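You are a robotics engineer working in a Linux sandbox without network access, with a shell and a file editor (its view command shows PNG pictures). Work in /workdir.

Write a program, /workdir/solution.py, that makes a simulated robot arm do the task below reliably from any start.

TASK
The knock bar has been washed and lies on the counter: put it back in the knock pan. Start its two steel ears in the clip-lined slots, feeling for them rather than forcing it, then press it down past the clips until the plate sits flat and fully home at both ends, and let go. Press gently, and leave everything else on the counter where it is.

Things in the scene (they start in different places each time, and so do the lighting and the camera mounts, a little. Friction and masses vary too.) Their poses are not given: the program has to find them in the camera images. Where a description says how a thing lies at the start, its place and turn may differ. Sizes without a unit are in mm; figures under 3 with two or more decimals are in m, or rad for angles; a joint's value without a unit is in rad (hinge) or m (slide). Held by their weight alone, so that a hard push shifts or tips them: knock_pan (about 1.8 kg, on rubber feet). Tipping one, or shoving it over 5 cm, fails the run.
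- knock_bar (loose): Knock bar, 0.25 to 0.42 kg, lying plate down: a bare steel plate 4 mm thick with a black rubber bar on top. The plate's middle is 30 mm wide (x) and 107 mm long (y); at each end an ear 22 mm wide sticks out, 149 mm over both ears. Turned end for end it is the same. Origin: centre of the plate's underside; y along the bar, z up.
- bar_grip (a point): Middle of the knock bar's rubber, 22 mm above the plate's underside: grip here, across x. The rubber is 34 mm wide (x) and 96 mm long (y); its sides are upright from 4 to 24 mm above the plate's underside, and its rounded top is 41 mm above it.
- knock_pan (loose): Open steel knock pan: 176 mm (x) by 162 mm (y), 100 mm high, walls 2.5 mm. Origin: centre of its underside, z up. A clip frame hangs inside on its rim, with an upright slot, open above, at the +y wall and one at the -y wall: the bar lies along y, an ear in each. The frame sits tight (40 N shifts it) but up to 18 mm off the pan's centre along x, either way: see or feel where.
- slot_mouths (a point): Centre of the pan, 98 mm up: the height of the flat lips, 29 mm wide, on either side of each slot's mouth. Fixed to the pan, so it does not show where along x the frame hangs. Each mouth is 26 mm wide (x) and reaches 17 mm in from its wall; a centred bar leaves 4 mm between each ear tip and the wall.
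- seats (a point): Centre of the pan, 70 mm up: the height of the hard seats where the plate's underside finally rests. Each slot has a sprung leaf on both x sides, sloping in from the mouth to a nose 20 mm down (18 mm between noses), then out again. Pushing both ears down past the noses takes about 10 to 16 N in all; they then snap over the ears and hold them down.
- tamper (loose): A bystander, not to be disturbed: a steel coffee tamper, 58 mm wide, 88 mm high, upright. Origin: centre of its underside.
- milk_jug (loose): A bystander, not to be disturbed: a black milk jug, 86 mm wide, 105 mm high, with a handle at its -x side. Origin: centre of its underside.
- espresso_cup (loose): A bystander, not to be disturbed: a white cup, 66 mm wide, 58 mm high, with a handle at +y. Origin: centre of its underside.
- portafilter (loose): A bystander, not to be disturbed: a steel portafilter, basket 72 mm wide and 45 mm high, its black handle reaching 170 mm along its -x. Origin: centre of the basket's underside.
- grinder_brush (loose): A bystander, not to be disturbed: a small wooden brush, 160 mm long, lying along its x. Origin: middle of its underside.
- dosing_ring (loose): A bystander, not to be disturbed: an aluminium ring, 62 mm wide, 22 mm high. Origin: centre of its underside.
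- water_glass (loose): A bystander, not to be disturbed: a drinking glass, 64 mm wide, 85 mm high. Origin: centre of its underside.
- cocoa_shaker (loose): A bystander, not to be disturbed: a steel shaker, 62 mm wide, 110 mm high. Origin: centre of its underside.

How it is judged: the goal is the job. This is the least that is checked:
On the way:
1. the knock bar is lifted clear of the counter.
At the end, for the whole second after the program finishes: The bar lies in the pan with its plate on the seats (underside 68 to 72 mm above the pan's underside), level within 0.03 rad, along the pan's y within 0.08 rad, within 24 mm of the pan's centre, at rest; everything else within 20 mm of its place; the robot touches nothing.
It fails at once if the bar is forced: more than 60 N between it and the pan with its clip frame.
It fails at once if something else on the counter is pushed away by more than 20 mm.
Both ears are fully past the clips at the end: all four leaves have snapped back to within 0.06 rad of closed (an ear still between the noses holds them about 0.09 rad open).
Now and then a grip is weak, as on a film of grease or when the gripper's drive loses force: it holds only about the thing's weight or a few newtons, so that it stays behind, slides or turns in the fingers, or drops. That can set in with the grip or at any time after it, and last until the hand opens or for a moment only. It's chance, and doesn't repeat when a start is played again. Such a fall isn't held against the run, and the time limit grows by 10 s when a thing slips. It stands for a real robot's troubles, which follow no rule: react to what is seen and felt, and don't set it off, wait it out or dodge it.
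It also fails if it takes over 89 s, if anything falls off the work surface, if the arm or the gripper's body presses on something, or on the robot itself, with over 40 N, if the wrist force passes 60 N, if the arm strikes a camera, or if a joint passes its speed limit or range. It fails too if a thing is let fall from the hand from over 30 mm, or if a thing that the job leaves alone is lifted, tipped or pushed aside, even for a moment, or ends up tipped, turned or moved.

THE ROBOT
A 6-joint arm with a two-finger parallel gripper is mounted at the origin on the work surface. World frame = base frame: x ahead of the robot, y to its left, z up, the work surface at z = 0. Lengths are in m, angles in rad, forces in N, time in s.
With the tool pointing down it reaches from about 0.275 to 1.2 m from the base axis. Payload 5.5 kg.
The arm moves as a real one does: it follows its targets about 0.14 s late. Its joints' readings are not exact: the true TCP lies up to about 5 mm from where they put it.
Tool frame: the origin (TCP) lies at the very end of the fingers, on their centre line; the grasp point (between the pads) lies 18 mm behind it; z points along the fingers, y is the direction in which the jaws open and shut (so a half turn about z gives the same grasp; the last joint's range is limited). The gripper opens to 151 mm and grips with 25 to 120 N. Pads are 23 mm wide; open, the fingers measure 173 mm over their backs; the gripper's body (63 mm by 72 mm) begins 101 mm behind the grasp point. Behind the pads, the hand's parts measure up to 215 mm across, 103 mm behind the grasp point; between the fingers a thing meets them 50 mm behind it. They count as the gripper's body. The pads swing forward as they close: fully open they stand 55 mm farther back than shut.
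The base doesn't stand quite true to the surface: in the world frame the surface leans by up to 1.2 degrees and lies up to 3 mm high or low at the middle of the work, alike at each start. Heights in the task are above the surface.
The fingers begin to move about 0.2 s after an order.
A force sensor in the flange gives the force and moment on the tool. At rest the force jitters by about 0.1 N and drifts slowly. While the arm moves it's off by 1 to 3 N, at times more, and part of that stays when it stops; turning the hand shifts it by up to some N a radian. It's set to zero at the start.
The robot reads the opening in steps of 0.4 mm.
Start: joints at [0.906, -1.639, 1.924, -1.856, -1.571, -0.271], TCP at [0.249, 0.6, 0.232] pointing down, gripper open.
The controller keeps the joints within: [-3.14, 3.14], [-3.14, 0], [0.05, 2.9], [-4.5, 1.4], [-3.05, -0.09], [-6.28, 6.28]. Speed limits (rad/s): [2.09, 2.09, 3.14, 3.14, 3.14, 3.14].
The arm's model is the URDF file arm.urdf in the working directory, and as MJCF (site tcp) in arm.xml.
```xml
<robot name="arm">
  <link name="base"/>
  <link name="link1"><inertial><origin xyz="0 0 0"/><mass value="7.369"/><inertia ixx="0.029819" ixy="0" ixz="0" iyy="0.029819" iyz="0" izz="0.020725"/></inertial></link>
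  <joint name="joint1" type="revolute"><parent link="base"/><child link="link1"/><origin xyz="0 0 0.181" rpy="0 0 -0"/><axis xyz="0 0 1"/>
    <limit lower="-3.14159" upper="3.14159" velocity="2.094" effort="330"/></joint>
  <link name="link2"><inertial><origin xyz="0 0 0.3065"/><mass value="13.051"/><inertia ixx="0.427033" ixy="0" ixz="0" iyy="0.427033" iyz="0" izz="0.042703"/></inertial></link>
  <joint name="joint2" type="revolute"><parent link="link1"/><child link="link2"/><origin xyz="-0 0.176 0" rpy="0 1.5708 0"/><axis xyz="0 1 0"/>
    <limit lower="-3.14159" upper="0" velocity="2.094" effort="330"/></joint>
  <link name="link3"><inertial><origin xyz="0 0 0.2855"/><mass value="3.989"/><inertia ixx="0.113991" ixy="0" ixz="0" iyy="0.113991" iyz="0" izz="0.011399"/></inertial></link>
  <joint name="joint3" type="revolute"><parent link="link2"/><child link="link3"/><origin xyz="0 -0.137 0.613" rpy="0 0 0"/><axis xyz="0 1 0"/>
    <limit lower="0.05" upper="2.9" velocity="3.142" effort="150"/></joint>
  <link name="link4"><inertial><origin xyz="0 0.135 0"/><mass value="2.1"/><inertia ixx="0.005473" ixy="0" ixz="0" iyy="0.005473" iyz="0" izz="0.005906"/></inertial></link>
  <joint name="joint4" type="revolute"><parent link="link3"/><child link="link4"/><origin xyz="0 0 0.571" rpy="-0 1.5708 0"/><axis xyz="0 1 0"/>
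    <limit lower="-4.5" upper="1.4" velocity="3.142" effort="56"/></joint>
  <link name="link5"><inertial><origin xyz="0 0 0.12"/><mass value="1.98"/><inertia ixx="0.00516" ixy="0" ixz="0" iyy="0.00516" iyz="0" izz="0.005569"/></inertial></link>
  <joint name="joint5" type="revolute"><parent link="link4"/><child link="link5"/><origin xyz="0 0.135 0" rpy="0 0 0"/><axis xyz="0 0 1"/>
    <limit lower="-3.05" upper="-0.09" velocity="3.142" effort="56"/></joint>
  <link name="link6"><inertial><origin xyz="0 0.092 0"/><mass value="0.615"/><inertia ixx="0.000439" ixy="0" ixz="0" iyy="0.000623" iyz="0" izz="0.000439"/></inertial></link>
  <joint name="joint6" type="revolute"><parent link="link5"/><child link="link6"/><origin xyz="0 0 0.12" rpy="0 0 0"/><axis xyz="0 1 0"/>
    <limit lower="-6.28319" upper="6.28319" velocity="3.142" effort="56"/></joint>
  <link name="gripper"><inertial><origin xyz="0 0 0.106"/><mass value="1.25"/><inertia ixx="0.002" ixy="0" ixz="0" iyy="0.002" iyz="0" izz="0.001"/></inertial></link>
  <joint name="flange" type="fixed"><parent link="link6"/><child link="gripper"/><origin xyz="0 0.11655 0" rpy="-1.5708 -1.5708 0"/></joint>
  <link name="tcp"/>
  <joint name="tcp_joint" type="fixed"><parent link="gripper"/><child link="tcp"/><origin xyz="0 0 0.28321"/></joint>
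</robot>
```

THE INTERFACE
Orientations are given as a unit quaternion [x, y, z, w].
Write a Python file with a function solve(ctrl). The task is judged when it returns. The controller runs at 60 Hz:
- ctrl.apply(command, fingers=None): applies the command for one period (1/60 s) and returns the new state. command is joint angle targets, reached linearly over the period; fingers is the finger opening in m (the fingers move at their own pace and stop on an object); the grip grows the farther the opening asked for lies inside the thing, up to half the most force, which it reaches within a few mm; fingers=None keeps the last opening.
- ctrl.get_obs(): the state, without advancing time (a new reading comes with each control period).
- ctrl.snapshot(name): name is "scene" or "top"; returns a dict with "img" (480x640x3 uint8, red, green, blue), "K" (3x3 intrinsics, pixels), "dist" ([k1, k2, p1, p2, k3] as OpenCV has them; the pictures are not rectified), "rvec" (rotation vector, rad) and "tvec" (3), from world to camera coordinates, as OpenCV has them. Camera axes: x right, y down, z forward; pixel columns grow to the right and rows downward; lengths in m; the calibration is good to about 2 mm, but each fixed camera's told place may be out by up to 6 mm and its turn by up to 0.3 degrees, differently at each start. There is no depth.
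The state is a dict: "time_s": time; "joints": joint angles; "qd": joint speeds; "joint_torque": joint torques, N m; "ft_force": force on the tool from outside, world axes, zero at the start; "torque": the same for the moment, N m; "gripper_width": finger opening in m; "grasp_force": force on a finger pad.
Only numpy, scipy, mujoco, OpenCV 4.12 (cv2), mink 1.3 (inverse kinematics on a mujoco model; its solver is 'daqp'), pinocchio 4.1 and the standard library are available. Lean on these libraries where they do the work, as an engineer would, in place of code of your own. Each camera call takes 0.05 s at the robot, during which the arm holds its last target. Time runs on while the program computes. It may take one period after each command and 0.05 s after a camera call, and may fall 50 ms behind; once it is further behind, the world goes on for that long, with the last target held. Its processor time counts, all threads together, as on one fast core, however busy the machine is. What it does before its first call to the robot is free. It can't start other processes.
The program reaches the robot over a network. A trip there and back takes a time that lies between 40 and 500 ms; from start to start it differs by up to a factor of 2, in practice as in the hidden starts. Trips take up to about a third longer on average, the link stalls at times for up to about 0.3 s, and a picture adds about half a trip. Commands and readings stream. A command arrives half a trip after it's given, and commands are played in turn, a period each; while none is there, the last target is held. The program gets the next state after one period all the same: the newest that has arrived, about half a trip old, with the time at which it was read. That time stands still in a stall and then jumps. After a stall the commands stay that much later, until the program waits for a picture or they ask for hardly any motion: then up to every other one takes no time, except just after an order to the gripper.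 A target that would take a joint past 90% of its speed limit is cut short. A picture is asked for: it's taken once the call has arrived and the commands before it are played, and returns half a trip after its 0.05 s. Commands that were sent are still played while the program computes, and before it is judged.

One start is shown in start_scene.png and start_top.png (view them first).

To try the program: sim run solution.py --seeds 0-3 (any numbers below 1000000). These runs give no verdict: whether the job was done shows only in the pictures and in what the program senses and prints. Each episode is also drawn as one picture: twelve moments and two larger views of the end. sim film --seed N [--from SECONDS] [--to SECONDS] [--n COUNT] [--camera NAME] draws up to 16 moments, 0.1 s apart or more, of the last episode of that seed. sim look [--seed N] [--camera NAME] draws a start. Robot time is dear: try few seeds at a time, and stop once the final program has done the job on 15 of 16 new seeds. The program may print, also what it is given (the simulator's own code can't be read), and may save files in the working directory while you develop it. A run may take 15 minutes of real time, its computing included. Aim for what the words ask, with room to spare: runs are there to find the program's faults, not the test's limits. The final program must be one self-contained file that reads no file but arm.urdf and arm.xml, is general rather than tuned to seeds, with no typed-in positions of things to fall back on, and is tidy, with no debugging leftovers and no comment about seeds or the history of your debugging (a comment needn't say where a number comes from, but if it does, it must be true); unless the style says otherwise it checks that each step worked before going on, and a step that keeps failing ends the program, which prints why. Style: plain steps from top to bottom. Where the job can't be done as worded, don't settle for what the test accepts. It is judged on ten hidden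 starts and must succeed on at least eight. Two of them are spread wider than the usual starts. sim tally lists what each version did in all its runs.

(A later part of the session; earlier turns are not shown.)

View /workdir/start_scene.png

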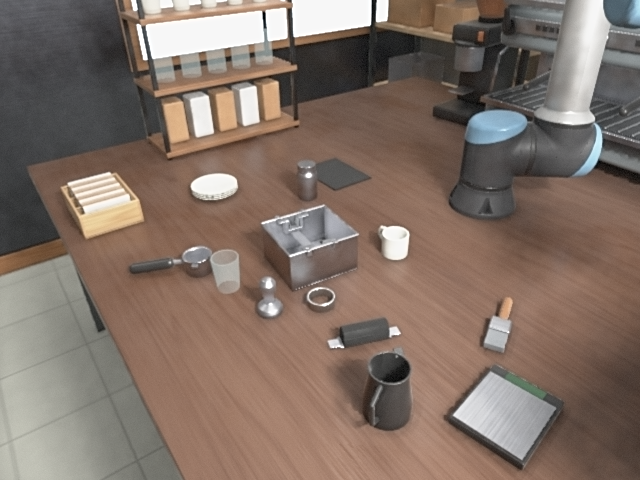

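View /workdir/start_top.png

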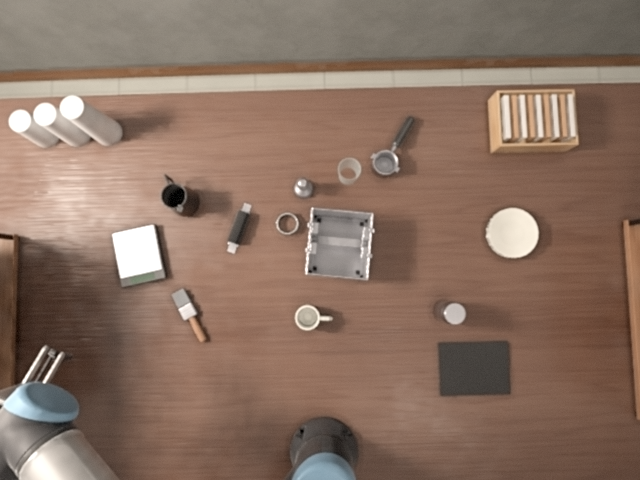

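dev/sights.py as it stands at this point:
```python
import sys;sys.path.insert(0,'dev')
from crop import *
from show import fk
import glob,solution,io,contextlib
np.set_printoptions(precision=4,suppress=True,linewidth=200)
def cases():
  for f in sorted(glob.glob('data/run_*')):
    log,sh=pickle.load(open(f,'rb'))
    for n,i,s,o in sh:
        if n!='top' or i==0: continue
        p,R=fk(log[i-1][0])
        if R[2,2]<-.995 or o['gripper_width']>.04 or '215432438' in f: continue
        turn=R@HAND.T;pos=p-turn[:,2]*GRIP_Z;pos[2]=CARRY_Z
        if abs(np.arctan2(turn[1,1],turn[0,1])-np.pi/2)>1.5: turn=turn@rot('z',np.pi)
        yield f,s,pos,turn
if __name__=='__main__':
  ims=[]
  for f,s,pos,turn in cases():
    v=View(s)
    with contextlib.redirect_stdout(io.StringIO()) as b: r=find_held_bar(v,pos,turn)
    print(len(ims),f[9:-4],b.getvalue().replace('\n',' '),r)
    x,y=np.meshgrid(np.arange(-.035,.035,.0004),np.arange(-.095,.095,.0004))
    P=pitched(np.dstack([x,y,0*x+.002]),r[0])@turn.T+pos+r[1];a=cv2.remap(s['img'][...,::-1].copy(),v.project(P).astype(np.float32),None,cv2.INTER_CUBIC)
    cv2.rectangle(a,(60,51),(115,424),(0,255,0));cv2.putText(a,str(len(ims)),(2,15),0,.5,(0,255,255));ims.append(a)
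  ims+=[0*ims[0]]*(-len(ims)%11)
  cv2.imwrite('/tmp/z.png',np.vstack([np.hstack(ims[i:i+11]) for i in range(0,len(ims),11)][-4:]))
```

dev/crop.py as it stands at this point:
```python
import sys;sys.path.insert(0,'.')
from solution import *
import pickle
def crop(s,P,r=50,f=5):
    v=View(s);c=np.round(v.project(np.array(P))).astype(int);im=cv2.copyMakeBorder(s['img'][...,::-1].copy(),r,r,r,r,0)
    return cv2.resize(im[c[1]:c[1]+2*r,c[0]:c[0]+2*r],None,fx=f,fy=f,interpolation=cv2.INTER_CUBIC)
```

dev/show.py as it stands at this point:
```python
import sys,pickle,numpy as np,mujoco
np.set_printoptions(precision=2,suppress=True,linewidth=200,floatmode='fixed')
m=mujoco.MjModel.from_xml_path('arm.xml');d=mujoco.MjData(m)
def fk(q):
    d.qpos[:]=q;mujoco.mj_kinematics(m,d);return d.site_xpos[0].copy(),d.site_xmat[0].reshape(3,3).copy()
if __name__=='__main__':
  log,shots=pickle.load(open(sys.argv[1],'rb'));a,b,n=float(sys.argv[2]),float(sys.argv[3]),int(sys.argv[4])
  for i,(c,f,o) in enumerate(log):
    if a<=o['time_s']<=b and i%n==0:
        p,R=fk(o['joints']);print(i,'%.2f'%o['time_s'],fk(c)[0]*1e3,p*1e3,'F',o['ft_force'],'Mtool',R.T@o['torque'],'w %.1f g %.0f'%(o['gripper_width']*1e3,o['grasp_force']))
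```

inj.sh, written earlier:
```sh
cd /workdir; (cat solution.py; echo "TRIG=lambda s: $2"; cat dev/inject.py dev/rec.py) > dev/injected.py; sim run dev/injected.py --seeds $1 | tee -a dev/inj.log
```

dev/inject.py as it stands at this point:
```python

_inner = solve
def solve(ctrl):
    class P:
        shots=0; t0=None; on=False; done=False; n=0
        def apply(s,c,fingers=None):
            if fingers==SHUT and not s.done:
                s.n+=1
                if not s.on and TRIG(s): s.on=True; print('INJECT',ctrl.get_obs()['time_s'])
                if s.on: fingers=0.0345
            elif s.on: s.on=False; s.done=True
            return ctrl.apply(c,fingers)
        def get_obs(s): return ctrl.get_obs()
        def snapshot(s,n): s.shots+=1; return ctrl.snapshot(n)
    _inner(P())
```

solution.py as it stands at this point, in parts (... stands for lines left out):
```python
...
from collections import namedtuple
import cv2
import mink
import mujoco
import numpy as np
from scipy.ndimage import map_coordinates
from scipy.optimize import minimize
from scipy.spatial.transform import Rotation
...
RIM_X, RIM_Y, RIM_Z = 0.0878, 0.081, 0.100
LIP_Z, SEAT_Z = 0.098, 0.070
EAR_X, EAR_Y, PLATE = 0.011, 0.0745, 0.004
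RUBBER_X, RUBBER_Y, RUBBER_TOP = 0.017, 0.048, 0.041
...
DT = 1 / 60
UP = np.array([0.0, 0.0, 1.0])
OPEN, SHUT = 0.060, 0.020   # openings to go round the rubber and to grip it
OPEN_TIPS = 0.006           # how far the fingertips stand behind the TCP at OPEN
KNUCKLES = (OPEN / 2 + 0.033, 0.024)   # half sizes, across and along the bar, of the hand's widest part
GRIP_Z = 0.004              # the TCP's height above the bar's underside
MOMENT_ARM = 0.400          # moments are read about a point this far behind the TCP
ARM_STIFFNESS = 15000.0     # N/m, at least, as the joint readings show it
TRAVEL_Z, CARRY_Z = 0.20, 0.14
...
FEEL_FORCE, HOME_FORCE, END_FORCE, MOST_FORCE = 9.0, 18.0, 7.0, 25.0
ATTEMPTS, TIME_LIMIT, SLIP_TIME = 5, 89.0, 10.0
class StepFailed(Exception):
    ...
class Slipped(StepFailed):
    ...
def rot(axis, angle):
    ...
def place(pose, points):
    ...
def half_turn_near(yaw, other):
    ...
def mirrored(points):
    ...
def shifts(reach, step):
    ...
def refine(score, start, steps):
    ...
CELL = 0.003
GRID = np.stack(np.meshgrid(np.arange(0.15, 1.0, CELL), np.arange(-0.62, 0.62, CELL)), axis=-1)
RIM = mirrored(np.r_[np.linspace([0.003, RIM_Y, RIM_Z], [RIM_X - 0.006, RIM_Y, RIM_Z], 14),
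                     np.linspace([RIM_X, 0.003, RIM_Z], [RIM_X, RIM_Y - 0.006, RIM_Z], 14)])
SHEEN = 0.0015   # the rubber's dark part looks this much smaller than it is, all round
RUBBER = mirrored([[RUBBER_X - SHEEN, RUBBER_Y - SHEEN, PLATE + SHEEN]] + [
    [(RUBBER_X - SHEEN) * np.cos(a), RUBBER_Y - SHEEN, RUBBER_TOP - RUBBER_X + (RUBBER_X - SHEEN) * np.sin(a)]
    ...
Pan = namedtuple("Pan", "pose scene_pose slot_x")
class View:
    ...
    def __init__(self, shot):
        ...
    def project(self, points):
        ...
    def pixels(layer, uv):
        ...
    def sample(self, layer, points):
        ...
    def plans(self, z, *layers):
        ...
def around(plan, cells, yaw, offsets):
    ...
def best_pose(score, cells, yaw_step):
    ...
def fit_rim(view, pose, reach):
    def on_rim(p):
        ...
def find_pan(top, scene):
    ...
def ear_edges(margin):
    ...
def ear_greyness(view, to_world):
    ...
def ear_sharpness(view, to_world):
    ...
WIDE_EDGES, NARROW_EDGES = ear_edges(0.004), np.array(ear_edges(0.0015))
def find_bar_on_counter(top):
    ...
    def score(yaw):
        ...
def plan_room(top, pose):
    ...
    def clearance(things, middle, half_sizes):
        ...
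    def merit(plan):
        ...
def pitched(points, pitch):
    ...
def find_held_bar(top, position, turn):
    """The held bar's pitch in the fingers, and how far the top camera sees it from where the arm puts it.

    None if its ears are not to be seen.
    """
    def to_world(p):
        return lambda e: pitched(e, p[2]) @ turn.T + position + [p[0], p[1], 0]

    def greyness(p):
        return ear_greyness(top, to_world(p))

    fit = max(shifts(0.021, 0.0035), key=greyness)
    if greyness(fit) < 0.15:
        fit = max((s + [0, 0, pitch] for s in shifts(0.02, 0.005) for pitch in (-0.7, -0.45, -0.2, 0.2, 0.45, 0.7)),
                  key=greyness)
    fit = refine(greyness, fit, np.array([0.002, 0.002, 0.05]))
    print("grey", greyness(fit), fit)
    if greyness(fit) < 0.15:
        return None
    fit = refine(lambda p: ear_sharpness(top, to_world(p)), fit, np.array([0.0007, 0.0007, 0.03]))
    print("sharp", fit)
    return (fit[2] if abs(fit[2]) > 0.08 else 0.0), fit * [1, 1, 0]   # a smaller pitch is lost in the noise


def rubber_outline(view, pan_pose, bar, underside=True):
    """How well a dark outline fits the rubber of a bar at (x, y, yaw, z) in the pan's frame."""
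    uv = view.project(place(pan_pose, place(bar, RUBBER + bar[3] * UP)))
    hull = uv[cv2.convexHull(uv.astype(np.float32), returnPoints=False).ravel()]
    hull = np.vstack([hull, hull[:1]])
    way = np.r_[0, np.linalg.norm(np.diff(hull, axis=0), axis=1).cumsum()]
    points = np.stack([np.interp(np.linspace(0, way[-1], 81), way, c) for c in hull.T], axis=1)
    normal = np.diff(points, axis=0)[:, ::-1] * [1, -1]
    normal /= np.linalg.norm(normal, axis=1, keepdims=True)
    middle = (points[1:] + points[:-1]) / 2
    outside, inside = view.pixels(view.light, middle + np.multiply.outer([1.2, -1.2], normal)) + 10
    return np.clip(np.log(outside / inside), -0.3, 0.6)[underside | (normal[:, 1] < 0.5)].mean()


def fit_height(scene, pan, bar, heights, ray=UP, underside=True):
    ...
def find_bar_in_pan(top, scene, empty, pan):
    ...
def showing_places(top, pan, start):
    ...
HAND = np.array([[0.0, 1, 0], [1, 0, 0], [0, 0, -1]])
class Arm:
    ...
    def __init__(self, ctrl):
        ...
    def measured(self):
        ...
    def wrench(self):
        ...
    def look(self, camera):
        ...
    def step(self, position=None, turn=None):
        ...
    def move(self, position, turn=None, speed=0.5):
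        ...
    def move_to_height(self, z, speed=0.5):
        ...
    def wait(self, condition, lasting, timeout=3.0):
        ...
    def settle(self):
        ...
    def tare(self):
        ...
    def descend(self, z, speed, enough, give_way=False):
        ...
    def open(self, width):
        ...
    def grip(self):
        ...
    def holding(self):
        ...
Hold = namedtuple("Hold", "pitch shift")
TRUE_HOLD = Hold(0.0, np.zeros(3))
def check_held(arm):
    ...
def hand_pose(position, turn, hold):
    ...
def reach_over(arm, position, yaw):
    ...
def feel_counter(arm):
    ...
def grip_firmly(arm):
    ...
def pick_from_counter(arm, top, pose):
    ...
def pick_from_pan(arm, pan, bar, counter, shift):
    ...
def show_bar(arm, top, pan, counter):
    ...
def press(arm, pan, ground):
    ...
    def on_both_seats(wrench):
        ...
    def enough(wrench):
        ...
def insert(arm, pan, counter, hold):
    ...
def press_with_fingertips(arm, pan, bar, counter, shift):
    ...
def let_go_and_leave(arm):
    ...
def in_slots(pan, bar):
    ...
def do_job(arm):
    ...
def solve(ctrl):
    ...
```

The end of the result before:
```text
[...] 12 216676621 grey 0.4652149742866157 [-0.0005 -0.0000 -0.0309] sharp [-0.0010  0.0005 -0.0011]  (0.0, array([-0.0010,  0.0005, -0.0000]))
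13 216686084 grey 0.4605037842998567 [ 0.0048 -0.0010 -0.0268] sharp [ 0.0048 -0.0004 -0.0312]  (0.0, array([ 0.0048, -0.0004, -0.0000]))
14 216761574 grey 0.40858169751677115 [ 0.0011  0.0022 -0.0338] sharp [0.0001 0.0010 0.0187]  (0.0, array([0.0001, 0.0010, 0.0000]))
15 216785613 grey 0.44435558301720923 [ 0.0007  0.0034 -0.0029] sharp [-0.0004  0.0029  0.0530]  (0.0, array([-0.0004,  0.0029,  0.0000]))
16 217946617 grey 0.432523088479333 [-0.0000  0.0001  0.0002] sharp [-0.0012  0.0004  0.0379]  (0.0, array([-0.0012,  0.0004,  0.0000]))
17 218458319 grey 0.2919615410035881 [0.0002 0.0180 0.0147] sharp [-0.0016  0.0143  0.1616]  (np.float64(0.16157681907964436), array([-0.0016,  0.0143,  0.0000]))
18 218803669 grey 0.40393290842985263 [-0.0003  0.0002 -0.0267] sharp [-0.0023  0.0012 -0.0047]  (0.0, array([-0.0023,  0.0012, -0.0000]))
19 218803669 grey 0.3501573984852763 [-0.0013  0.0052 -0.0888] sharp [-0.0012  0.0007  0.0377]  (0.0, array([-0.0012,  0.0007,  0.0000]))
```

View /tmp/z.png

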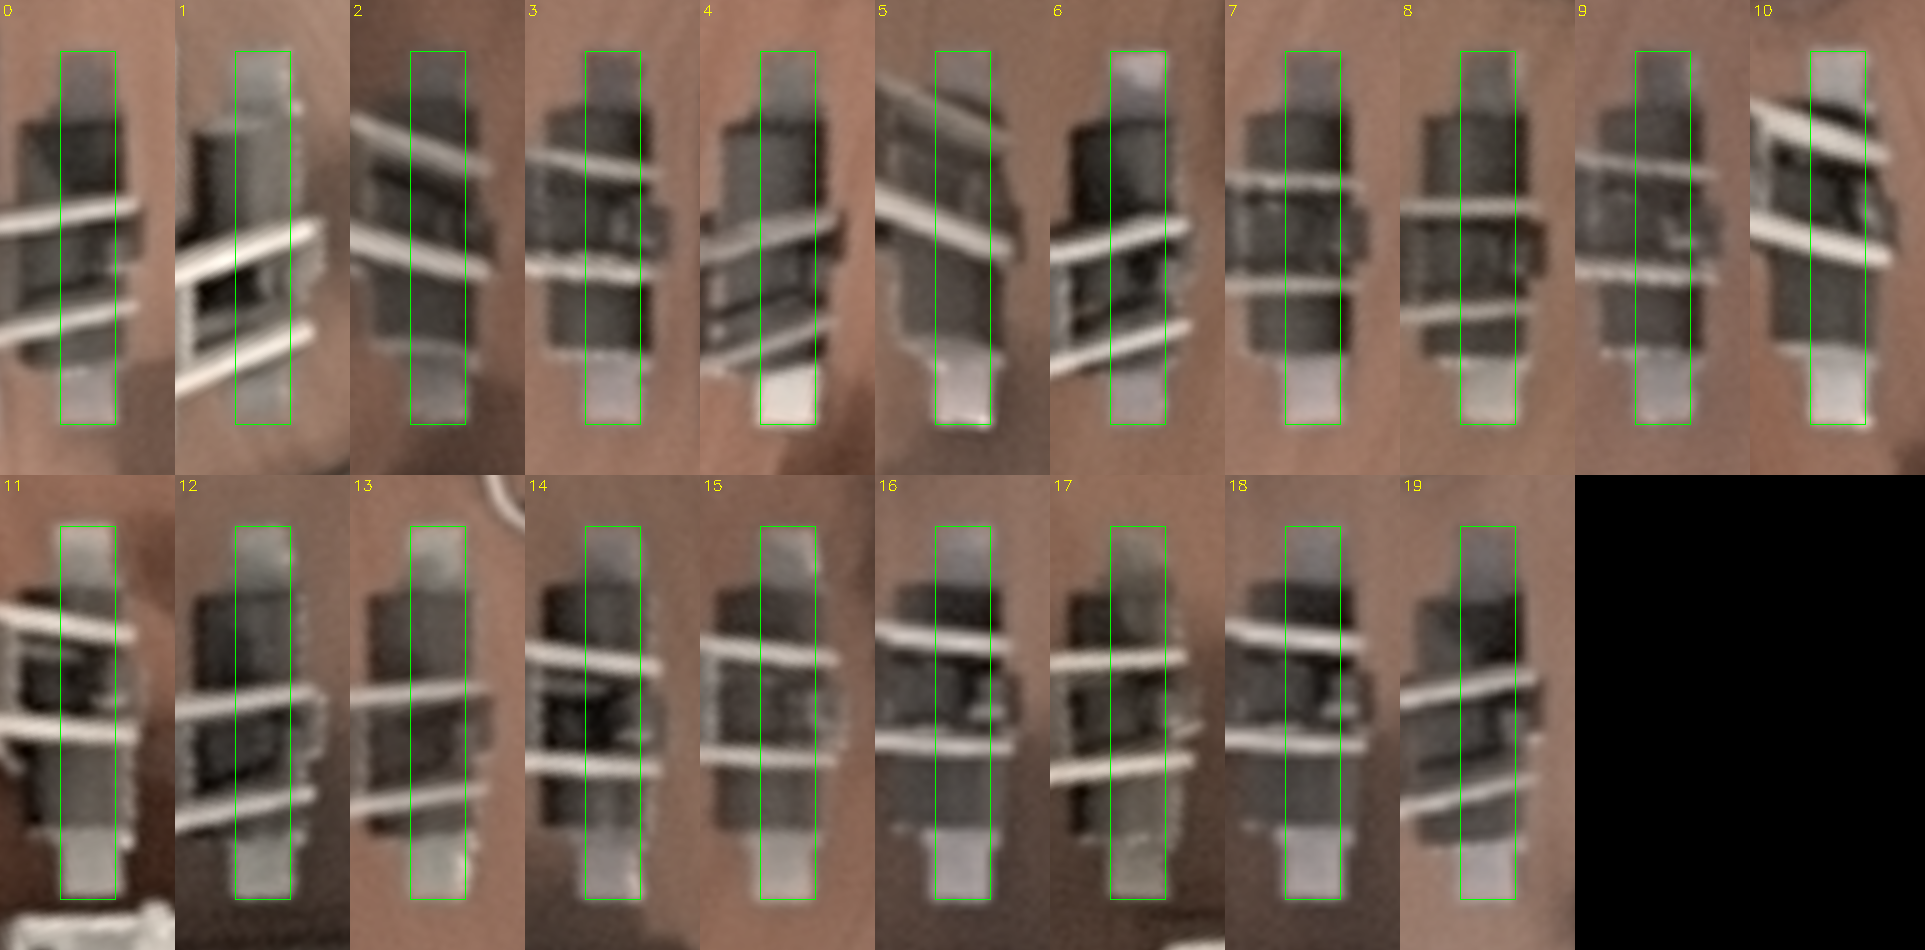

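```bash
cd /workdir; python3 - <<'E'
s=open('solution.py').read()
i,j=s.index('    fit = max(shifts(0.021'),s.index('def rubber_outline')
s=s[:i]+'''    def sharpness(p):
        return ear_sharpness(top, to_world(p))

    rough = max(shifts(0.024, 0.004), key=greyness)
    if greyness(rough) < 0.15:
        rough = max((s + [0, 0, pitch] for s in shifts(0.02, 0.005) for pitch in (-0.7, -0.45, -0.2, 0.2, 0.45, 0.7)),
                    key=greyness)
    rough = refine(greyness, rough, np.array([0.002, 0.002, 0.05]))
    if greyness(rough) < 0.15:
        return None
    fine = refine(sharpness, rough, np.array([0.0007, 0.0007, 0.03]))
    print("pitch", greyness(rough), rough, fine)
    # Either fit alone can be a tenth of a radian out, so a pitch counts only if both show it.
    turned = min(rough[2], fine[2]) > 0.1 or max(rough[2], fine[2]) < -0.1
    pitch = fine[2] if turned else 0.0
    start = max(np.r_[rough[:2], pitch] + shifts(0.006, 0.001), key=sharpness)
    shift = refine(lambda xy: sharpness(np.r_[xy, pitch]), start[:2], np.full(2, 0.0005))
    return pitch, np.r_[shift, 0]


'''+s[j:]
open('solution.py','w').write(s)
t=open('dev/inject.py').read()
t=t.replace("if s.on: fingers=0.0345","if s.on:\n                    s.k=getattr(s,'k',0)+1\n                    if s.k<40: fingers=0.036")
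open('dev/inject.py','w').write(t)
E
python3 dev/sights.py; bash dev/inj.sh 21-23 "s.n>190"| grep -v "drawn\|printed"; bash dev/inj.sh 24-26 "s.shots==3"| grep -v "drawn\|printed"
```

```text
0 215764138 pitch 0.26771640293397164 [-0.0014  0.0053 -0.1019] [-0.0005 -0.0001  0.0047]  (0.0, array([-0.0006,  0.0000,  0.0000]))
1 215772304 pitch 0.39555443626991094 [-0.0036  0.0055  0.0146] [-0.0048  0.0076 -0.0150]  (0.0, array([-0.0045,  0.0073,  0.0000]))
2 215780161 pitch 0.3399506907784418 [ 0.0071  0.0010 -0.1219] [ 0.0036 -0.0006 -0.0404]  (0.0, array([ 0.0040, -0.0013,  0.0000]))
3 215807057 pitch 0.25669387829478013 [-0.0036  0.0094 -0.0294] [-0.0051  0.0039 -0.0094]  (0.0, array([-0.0050,  0.0036,  0.0000]))
4 216431713 pitch 0.35880504002305735 [-0.0045  0.0018  0.0844] [-0.0029  0.0002  0.0204]  (0.0, array([-0.0030,  0.0006,  0.0000]))
5 216432794 pitch 0.29926951866518625 [ 0.0019  0.0005 -0.1085] [-0.0018 -0.0009 -0.0111]  (0.0, array([-0.0017, -0.0010,  0.0000]))
6 216436766 pitch 0.46558825986133856 [ 0.0001 -0.0031  0.0424] [-0.0011 -0.0021  0.0028]  (0.0, array([-0.0010, -0.0020,  0.0000]))
7 216444127 pitch 0.2765614908886977 [-0.0009  0.0068 -0.1016] [-0.0047  0.0023  0.0154]  (0.0, array([-0.0049,  0.0026,  0.0000]))
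8 216575201 pitch 0.32247547435145424 [-0.0044 -0.0028 -0.0443] [-0.0098 -0.0039 -0.0228]  (0.0, array([-0.0096, -0.0042,  0.0000]))
9 216586015 pitch 0.32882645159857976 [ 0.0037  0.0033 -0.0141] [-0.0012  0.0027 -0.0305]  (0.0, array([-0.0013,  0.0022,  0.0000]))
10 216630058 pitch 0.4180303892778913 [ 0.0005  0.0016 -0.0575] [-0.0010  0.0009 -0.0127]  (0.0, array([-0.0009,  0.0006,  0.0000]))
11 216648250 pitch 0.4675535198483677 [ 0.0070  0.0123 -0.1314] [ 0.0053  0.0110 -0.0591]  (0.0, array([0.0057, 0.0100, 0.0000]))
12 216676621 pitch 0.4652149742866157 [-0.0005 -0.0000 -0.0309] [-0.0010  0.0005 -0.0011]  (0.0, array([-0.0010,  0.0005,  0.0000]))
13 216686084 pitch 0.4605079910795386 [ 0.0047 -0.0010 -0.0296] [ 0.0048 -0.0005 -0.0310]  (0.0, array([ 0.0052, -0.0009,  0.0000]))
14 216761574 pitch 0.40858169751677115 [ 0.0011  0.0022 -0.0338] [0.0001 0.0010 0.0187]  (0.0, array([-0.0001,  0.0012,  0.0000]))
15 216785613 pitch 0.44429830697639056 [0.0006 0.0031 0.0006] [-0.0003  0.0029  0.0515]  (0.0, array([-0.0004,  0.0035,  0.0000]))
16 217946617 pitch 0.432523088479333 [-0.0000  0.0001  0.0002] [-0.0012  0.0004  0.0379]  (0.0, array([-0.0020,  0.0010,  0.0000]))
17 218458319 pitch 0.29198910538568557 [0.0003 0.0181 0.0129] [-0.0016  0.0143  0.1610]  (0.0, array([-0.0060,  0.0152,  0.0000]))
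18 218803669 pitch 0.40393290842985263 [-0.0003  0.0002 -0.0267] [-0.0023  0.0012 -0.0047]  (0.0, array([-0.0023,  0.0011,  0.0000]))
19 218803669 pitch 0.35015486516650957 [-0.0013  0.0052 -0.0868] [-0.0012  0.0007  0.0379]  (0.0, array([-0.0021,  0.0014,  0.0000]))
seed 21: ran (71.28 s, 0.86 s of it while the program computed)
  peaks (forces smoothed over 0.04 s; joint_speed as a share of its limit): {'wrist_N': 25.78, 'joint_speed': 0.54}
    look 0.0 Pan(pose=array([ 0.5711, -0.2193, -0.4159]), scene_pose=array([ 0.5645, -0.2249, -0.4113]), slot_x=np.float64(0.006250000000000026)) None
    counter 0.0022528935545909016 [ 0.6626  0.2866 -0.0619] None
    INJECT 14.8667
    pitch 0.33431352193521163 [ 0.0012 -0.0065  0.4352] [ 0.0026 -0.0111  0.4127]
    Attempt 1: the bar slipped out of the fingers.
    in pan 0.010987067
    look 22.8917 Pan(pose=array([ 0.5711, -0.2193, -0.4161]), scene_pose=array([ 0.5645, -0.2248, -0.4104]), slot_x=np.float64(0.006250000000000026)) None
    counter 0.001912213175481509 [ 0.5847  0.0277 -0.2906] (0, -0.038, -0.03)
    pitch 0.3207546691032955 [ 0.0048  0.0012 -0.1099] [ 0.0009  0.0007 -0.021 ]
    hover -0.003999999999999976
    seat 0.07150366717616093 [-6.3935  4.0891 18.2867  1.6285  2.5249  0.0121]
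    in pan 0.70849687
    look 68.4833 Pan(pose=array([ 0.5707, -0.2192, -0.414 ]), scene_pose=array([ 0.5641, -0.2241, -0.4139]), slot_x=np.float64(0.006250000000000026)) [ 0.0068 -0.0024 -0.0217  0.074 ]
    Done: the bar was felt to meet both seats, and is seen there.
    data/run_219017746.pkl
seed 22: stopped at 25.27 s: the arm or the gripper's body pressed on something with over 40 N (gripper body on knock_pan_c2) (25.27 s, 0.49 s of it while the program computed)
  peaks (forces smoothed over 0.04 s; joint_speed as a share of its limit): {'wrist_N': 50.25, 'joint_speed': 0.54}
    look 0.0 Pan(pose=array([0.6283, 0.2254, 0.1495]), scene_pose=array([0.6257, 0.2352, 0.1417]), slot_x=np.float64(0.0015000000000000221)) None
    counter 0.002375819533467877 [ 0.5585 -0.1686  0.2756] None
    INJECT 14.3083
    pitch 0.25334650431426453 [-0.0075 -0.0181 -0.2319] [-0.0094 -0.0233 -0.1813]
    Attempt 1: the bar slipped out of the fingers.
    in pan 0.101593934
    look 21.075 Pan(pose=array([0.6283, 0.2255, 0.1507]), scene_pose=array([0.6256, 0.2353, 0.1421]), slot_x=np.float64(0.0017500000000000224)) None
    data/run_218924887.pkl
seed 23: ran (70.1 s, 0.87 s of it while the program computed)
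  peaks (forces smoothed over 0.04 s; joint_speed as a share of its limit): {'wrist_N': 27.5, 'joint_speed': 0.88}
    look 0.0 Pan(pose=array([ 0.5135, -0.0638, -0.3924]), scene_pose=array([ 0.5109, -0.0521, -0.3931]), slot_x=np.float64(-0.0014999999999999805)) None
    counter -0.00019206986716896988 [ 0.453   0.2041 -1.4117] None
    INJECT 15.775
    pitch 0.185288917384346 [-0.007   0.0039 -0.6842] [-0.0064  0.0033 -0.6449]
    Attempt 1: the bar slipped out of the fingers.
    in pan 0.08547399
    look 23.4333 Pan(pose=array([ 0.5135, -0.0638, -0.3926]), scene_pose=array([ 0.5108, -0.0522, -0.3936]), slot_x=np.float64(-0.0014999999999999805)) None
    counter 0.0015073333831785943 [ 0.5677  0.1169 -0.4936] (0, 0.02, -0.03)
    pitch 0.41305536548742994 [ 0.002  -0.0003 -0.0333] [ 0.001   0.0002 -0.0146]
    hover -0.003999999999999976
    seat 0.07047578754949614 [-7.3978  3.4155 18.2804  1.1885  2.8925  0.1029]
    in pan 0.79000163
    look 67.5083 Pan(pose=array([ 0.513 , -0.0636, -0.3943]), scene_pose=array([ 0.51  , -0.0524, -0.3908]), slot_x=np.float64(-0.0012499999999999803)) [-0.0009 -0.0017 -0.0093  0.071 ]
    Done: the bar was felt to meet both seats, and is seen there.
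    data/run_219018317.pkl
3 run
seed 24: ran (74.31 s, 0.71 s of it while the program computed)
  peaks (forces smoothed over 0.04 s; joint_speed as a share of its limit): {'wrist_N': 20.93, 'joint_speed': 0.63}
    look 0.0 Pan(pose=array([0.5826, 0.2818, 0.0155]), scene_pose=array([0.5904, 0.2806, 0.0049]), slot_x=np.float64(0.011750000000000031)) None
    counter 0.0019356470904366933 [ 0.4684 -0.2847 -0.157 ] (0, 0.038, 0.03)
    pitch 0.42179204171064605 [-0.0037 -0.0056  0.1681] [-0.005  -0.0045  0.1236]
    INJECT 21.1167
    Attempt 1: the bar slipped out of the fingers.
    in pan 0.14166547
    look 26.625 Pan(pose=array([0.5826, 0.2818, 0.0158]), scene_pose=array([0.5903, 0.2806, 0.005 ]), slot_x=np.float64(0.011500000000000031)) None
    counter -0.00014770469077607894 [ 0.4396  0.2193 -0.1247] (0, -0.038, -0.015)
    pitch 0.4016453196199587 [-0.0085  0.0008  0.0163] [-0.0063  0.0029 -0.0666]
    hover -0.004999999999999977
    seat 0.07128486583379136 [-5.4101 -1.0351 18.5183 -0.139   1.8547 -0.008 ]
    in pan 0.8840232
    look 71.625 Pan(pose=array([0.5815, 0.282 , 0.0021]), scene_pose=array([0.5899, 0.2808, 0.0006]), slot_x=np.float64(0.012000000000000031)) [ 0.0123 -0.0025 -0.0237  0.071 ]
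    Done: the bar was felt to meet both seats, and is seen there.
    data/run_219169450.pkl
seed 25: ran (25.22 s, 0.42 s of it while the program computed)
  peaks (forces smoothed over 0.04 s; joint_speed as a share of its limit): {'wrist_N': 19.0, 'joint_speed': 0.54}
    look 0.0 Pan(pose=array([ 0.5444, -0.1348, -0.1305]), scene_pose=array([ 0.5468, -0.1303, -0.1369]), slot_x=np.float64(-0.009999999999999988)) None
    counter 0.0012953795037174368 [ 0.5798  0.1584 -1.3998] None
    pitch 0.39871737309353866 [-0.0056  0.0065  0.0363] [-0.0062  0.0076  0.0108]
    INJECT 16.5167
    Attempt 1: the bar slipped out of the fingers.
    in pan 0.13635185
    look 22.6917 Pan(pose=array([ 0.5444, -0.1347, -0.1272]), scene_pose=array([ 0.5474, -0.1302, -0.1455]), slot_x=np.float64(-0.009749999999999988)) None
    Stopped: the bar is not to be seen lying anywhere that it can be gripped.
    data/run_219077239.pkl
seed 26: ran (59.4 s, 0.76 s of it while the program computed)
  peaks (forces smoothed over 0.04 s; joint_speed as a share of its limit): {'wrist_N': 22.6, 'joint_speed': 0.55}
    look 0.0 Pan(pose=array([ 0.5311, -0.1058,  0.2075]), scene_pose=array([ 0.5454, -0.0938,  0.2122]), slot_x=np.float64(-0.01149999999999999)) None
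    counter 0.0017182510154889977 [ 0.6135  0.2387 -0.5236] None
    pitch 0.46483596641595215 [-0.0061  0.0044  0.0015] [-0.0074  0.0043  0.0112]
    INJECT 14.1333
    Attempt 1: the bar slipped out of the fingers.
    in pan 0.050368696
    look 19.9917 Pan(pose=array([ 0.5311, -0.1058,  0.208 ]), scene_pose=array([ 0.5453, -0.0939,  0.2083]), slot_x=np.float64(-0.01149999999999999)) None
    counter 0.0013982772103036615 [ 0.5504  0.0567 -0.0088] None
    pitch 0.402549345585273 [-0.0058  0.0008 -0.0346] [-0.0073 -0.0003  0.0118]
    hover -0.0069999999999999785
    seat 0.06765116030072406 [-5.7694  2.5619 18.4522  0.7957  2.3594  0.1146]
    in pan 0.7119146
    look 57.1583 Pan(pose=array([ 0.531 , -0.1057,  0.2103]), scene_pose=array([ 0.5452, -0.0938,  0.2103]), slot_x=np.float64(-0.01174999999999999)) [-0.012  -0.0018 -0.0043  0.068 ]
    Done: the bar was felt to meet both seats, and is seen there.
    data/run_219139445.pkl
3 run
```

```bash
cd /workdir; python3 - <<'E'
import sys;sys.path.insert(0,'dev')
from crop import *
rows=[]
for f in ['218924887','219077239','219169450','219017746']:
    log,sh=pickle.load(open(f'data/run_{f}.pkl','rb'))
    print(f,[(s[0],round(s[3]['time_s'],1)) for s in sh])
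    k=[i for i,s in enumerate(sh) if s[0]=='scene'][1]
    v=View(sh[k-1][2]);pan=find_pan(v,View(sh[k][2]));b=find_bar_on_counter(v);print(b,b is not None and plan_room(v,b))
    P=np.r_[pan.pose[:2]*[1,.6],.03]
    rows.append(np.vstack([crop(s[2],P,r=115,f=2) for s in sh[k-1:k+1]]+[crop(sh[2][2],P,r=115,f=2)]))
cv2.imwrite('/tmp/z.png',np.hstack(rows))
E
python3 dev/show.py data/run_218924887.pkl 13.5 17 10;python3 dev/show.py data/run_219169450.pkl 11 22 20
```

View /tmp/z.png

```text
218924887 [('top', 0.2), ('scene', 0.7), ('top', 15.4), ('top', 21.5), ('scene', 21.9)]
[0.52946715 0.15023919 0.09487096] (0, -0.038, -0.03)
219077239 [('top', 0.3), ('scene', 0.9), ('top', 16.4), ('top', 23.1), ('scene', 23.6)]
None False
219169450 [('top', 0.3), ('scene', 0.8), ('top', 21.1), ('top', 27.1), ('scene', 27.5), ('top', 47.0), ('scene', 49.2), ('top', 72.1), ('scene', 72.7)]
[ 0.43963262  0.21934712 -0.12465284] (0, -0.038, -0.015)
219017746 [('top', 0.3), ('scene', 0.9), ('top', 16.0), ('top', 23.5), ('scene', 24.0), ('top', 44.1), ('scene', 46.7), ('top', 69.0), ('scene', 69.6)]
[ 0.58474435  0.02773562 -0.29057867] (0, -0.038, -0.03)
760 13.53 [520.00   1.78 146.16] [ 551.37 -136.61  146.11] F [ 1.46 -3.32 -3.96] Mtool [ 0.12 -0.39 -0.02] w 31.0 g 61
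770 13.68 [506.30  62.34 146.08] [542.24 -95.76 146.25] F [ 3.34 -2.27 -3.27] Mtool [ 0.39 -0.27 -0.03] w 31.0 g 61
780 13.85 [494.80 113.18 146.02] [528.81 -35.53 146.27] F [ 1.67  1.22 -3.91] Mtool [ 0.78 -0.10 -0.02] w 31.0 g 61
790 14.03 [487.41 145.82 145.98] [513.67  31.93 146.01] F [ 1.76 -1.93 -3.49] Mtool [ 1.23  0.07 -0.02] w 31.0 g 61
800 14.14 [485.72 153.31 145.97] [505.15  69.37 145.74] F [ 1.30 -0.08 -2.91] Mtool [ 1.48  0.14 -0.02] w 31.0 g 61
810 14.31 [485.72 153.31 145.97] [494.02 117.16 145.37] F [ 0.92  0.02 -5.60] Mtool [ 1.80  0.29 -0.00] w 31.0 g 61
820 14.47 [485.72 153.31 145.97] [487.13 145.66 145.28] F [ 1.14  1.09 -4.26] Mtool [ 2.01  0.40 -0.01] w 31.0 g 61
830 14.69 [485.72 153.31 145.97] [485.36 153.03 145.38] F [ 1.61 -0.74 -3.91] Mtool [ 1.94 -0.03 -0.01] w 31.0 g 61
840 14.85 [485.72 153.31 145.97] [485.36 153.33 145.47] F [ 1.49 -1.30 -1.12] Mtool [ 1.47 -0.06 -0.02] w 35.2 g 0
850 15.02 [485.72 153.31 145.97] [485.71 153.33 145.95] F [ 1.46 -0.97 -0.72] Mtool [ 1.33 -0.07 -0.03] w 35.9 g 0
860 15.78 [495.97 159.84 145.20] [485.72 153.31 145.97] F [ 1.20 -0.99 -0.38] Mtool [ 1.37 -0.06 -0.01] w 20.0 g 0
870 15.95 [525.44 178.61 143.01] [485.80 153.38 145.93] F [ 0.35 -1.69 -0.37] Mtool [ 1.48 -0.09 -0.01] w 20.0 g 0
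880 16.10 [564.35 203.39 140.11] [492.06 157.62 145.36] F [-0.46 -2.54  0.45] Mtool [ 1.50 -0.20 -0.01] w 20.0 g 0
890 16.27 [602.75 227.84 137.25] [515.96 172.67 144.30] F [ 2.47 -1.45 -0.58] Mtool [ 0.86 -0.11 -0.02] w 20.0 g 0
900 16.44 [630.74 245.66 135.17] [545.45 191.38 142.20] F [-2.63 -1.84 -0.82] Mtool [ 1.05 -0.30 -0.01] w 20.0 g 0
910 16.59 [638.94 250.89 134.56] [579.87 212.92 140.05] F [1.17 1.56 0.27] Mtool [ 0.48 -0.38 -0.01] w 20.0 g 0
920 16.75 [638.94 250.89 134.56] [613.00 233.84 137.28] F [0.79 1.88 2.07] Mtool [-0.04 -0.47 -0.01] w 20.0 g 0
930 16.93 [638.94 250.89 134.56] [634.70 247.66 135.06] F [ 2.93 -0.03 -0.88] Mtool [-0.36 -0.54 -0.01] w 20.0 g 0
620 11.37 [ 474.38 -247.20    4.58] [ 474.50 -247.27   -4.17] F [-4.16  3.17 11.46] Mtool [ 1.42  1.17 -0.10] w 60.1 g 5
640 11.70 [ 474.38 -247.20    5.94] [ 474.28 -247.10    0.03] F [ 0.07 -0.68  0.02] Mtool [-0.01 -0.01 -0.01] w 60.1 g 0
660 12.03 [ 474.38 -247.20    5.94] [ 474.42 -247.23    5.88] F [ 0.18 -0.50 -0.67] Mtool [-0.00 -0.01  0.00] w 60.1 g 0
680 12.35 [ 474.38 -247.20    5.94] [ 474.39 -247.20    5.94] F [ 0.00 -0.64 -0.01] Mtool [-0.01 -0.03 -0.01] w 60.1 g 0
700 12.70 [ 474.38 -247.20    5.94] [ 474.45 -247.22    5.97] F [ 1.27 -1.14  0.53] Mtool [-0.26 -0.05 -0.01] w 44.2 g 0
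720 13.03 [ 474.38 -247.20    7.10] [ 474.97 -247.76    6.59] F [-0.57  0.75 10.66] Mtool [0.35 0.44 0.07] w 31.0 g 59
740 13.32 [ 483.29 -248.61    7.94] [ 474.94 -247.74    6.66] F [ 0.78 -1.84  3.79] Mtool [-0.50 -0.31  0.01] w 31.0 g 60
760 13.67 [ 501.43 -251.48    7.94] [ 478.22 -247.57    7.65] F [-1.00 -0.72 -3.65] Mtool [0.11 0.10 0.02] w 31.0 g 61
780 14.03 [ 504.01 -251.89    7.94] [ 497.16 -250.64    7.73] F [-0.75 -1.37 -2.01] Mtool [-0.03  0.06  0.03] w 31.0 g 61
800 14.36 [ 504.01 -251.89    7.94] [ 503.63 -251.65    7.70] F [-0.50 -0.52 -3.20] Mtool [0.03 0.06 0.03] w 31.0 g 61
820 14.67 [ 504.01 -251.89    7.94] [ 503.79 -251.67    7.70] F [-0.54 -0.06 -3.14] Mtool [0.05 0.06 0.03] w 31.0 g 61
840 15.03 [ 504.01 -251.89    7.94] [ 504.01 -251.88    7.92] F [-0.35 -0.30 -0.29] Mtool [-0.01 -0.01  0.00] w 48.0 g 0
860 15.38 [ 501.25 -269.32    7.01] [ 504.01 -251.89    7.93] F [-0.37 -0.52 -0.14] Mtool [-0.01 -0.02 -0.00] w 48.0 g 0
880 15.69 [ 498.11 -289.18    5.95] [ 502.58 -260.99    7.45] F [ 0.36  0.33 -0.11] Mtool [-0.02  0.05  0.00] w 48.0 g 0
900 16.02 [ 498.07 -289.42    5.94] [ 499.00 -283.83    6.25] F [-0.32 -0.56 -0.51] Mtool [ 0.00 -0.10  0.00] w 48.0 g 0
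920 16.31 [ 498.07 -289.42    5.94] [ 498.09 -289.30    5.94] F [-0.33 -0.33 -0.27] Mtool [-0.01 -0.03 -0.02] w 48.0 g 0
940 16.70 [ 498.07 -289.42    5.94] [ 498.07 -289.42    5.94] F [-0.36 -0.44  0.14] Mtool [-0.01 -0.01  0.00] w 48.0 g 0
960 16.98 [ 498.07 -289.42    5.94] [ 498.21 -289.53    6.06] F [-5.91  1.84 23.21] Mtool [ 1.82  0.73 -0.12] w 34.0 g 19
980 17.35 [ 498.07 -289.42   26.26] [ 498.65 -290.01    6.64] F [-0.78  0.79 11.39] Mtool [0.45 0.48 0.03] w 31.8 g 58
1000 17.70 [ 498.07 -289.42  104.57] [ 497.52 -288.85   14.11] F [ 0.37 -0.36 -5.49] Mtool [-0.00  0.02 -0.01] w 31.4 g 60
1020 18.00 [ 497.98 -288.96  145.94] [ 498.01 -289.36   73.22] F [ 0.32 -0.66 -3.66] Mtool [-0.03  0.00 -0.00] w 31.4 g 60
1040 18.35 [ 488.95 -239.78  145.91] [ 498.30 -289.62  139.92] F [-0.49  0.52 -2.58] Mtool [-0.05 -0.01  0.01] w 31.4 g 60
1060 18.68 [ 469.38 -133.29  145.86] [ 493.25 -263.48  145.63] F [-0.04 -1.03 -4.34] Mtool [-0.06 -0.27 -0.01] w 31.4 g 60
1080 18.98 [445.47  -3.19 145.79] [ 479.13 -185.26  145.96] F [ 0.39 -1.64 -2.51] Mtool [ 0.25 -0.16 -0.01] w 31.4 g 60
1100 19.36 [423.42 116.79 145.73] [453.42 -42.82 145.88] F [-0.31  0.71 -4.57] Mtool [ 0.77 -0.01  0.01] w 31.4 g 60
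1120 19.71 [409.43 192.94 145.70] [429.64  86.12 145.33] F [ 0.49  0.22 -4.57] Mtool [1.22 0.09 0.01] w 31.4 g 60
1140 19.98 [407.39 204.04 145.69] [415.30 161.27 145.12] F [-0.05 -0.53 -4.02] Mtool [1.48 0.21 0.02] w 31.4 g 60
1160 20.37 [407.39 204.04 145.69] [407.08 203.32 145.12] F [-0.48 -1.08 -4.84] Mtool [1.59 0.11 0.04] w 31.4 g 60
1180 21.12 [412.44 206.17 145.38] [407.02 204.01 145.18] F [-0.27 -1.29 -5.10] Mtool [1.56 0.04 0.03] w 31.4 g 60
1200 21.58 [480.36 234.83 141.26] [407.36 204.19 145.11] F [-1.42 -1.71 -4.85] Mtool [ 1.81 -0.07  0.03] w 31.4 g 60
1220 21.89 [567.61 271.66 135.95] [443.65 219.18 144.27] F [-2.92 -1.69 -0.53] Mtool [ 1.10 -0.01  0.02] w 35.9 g 0
```

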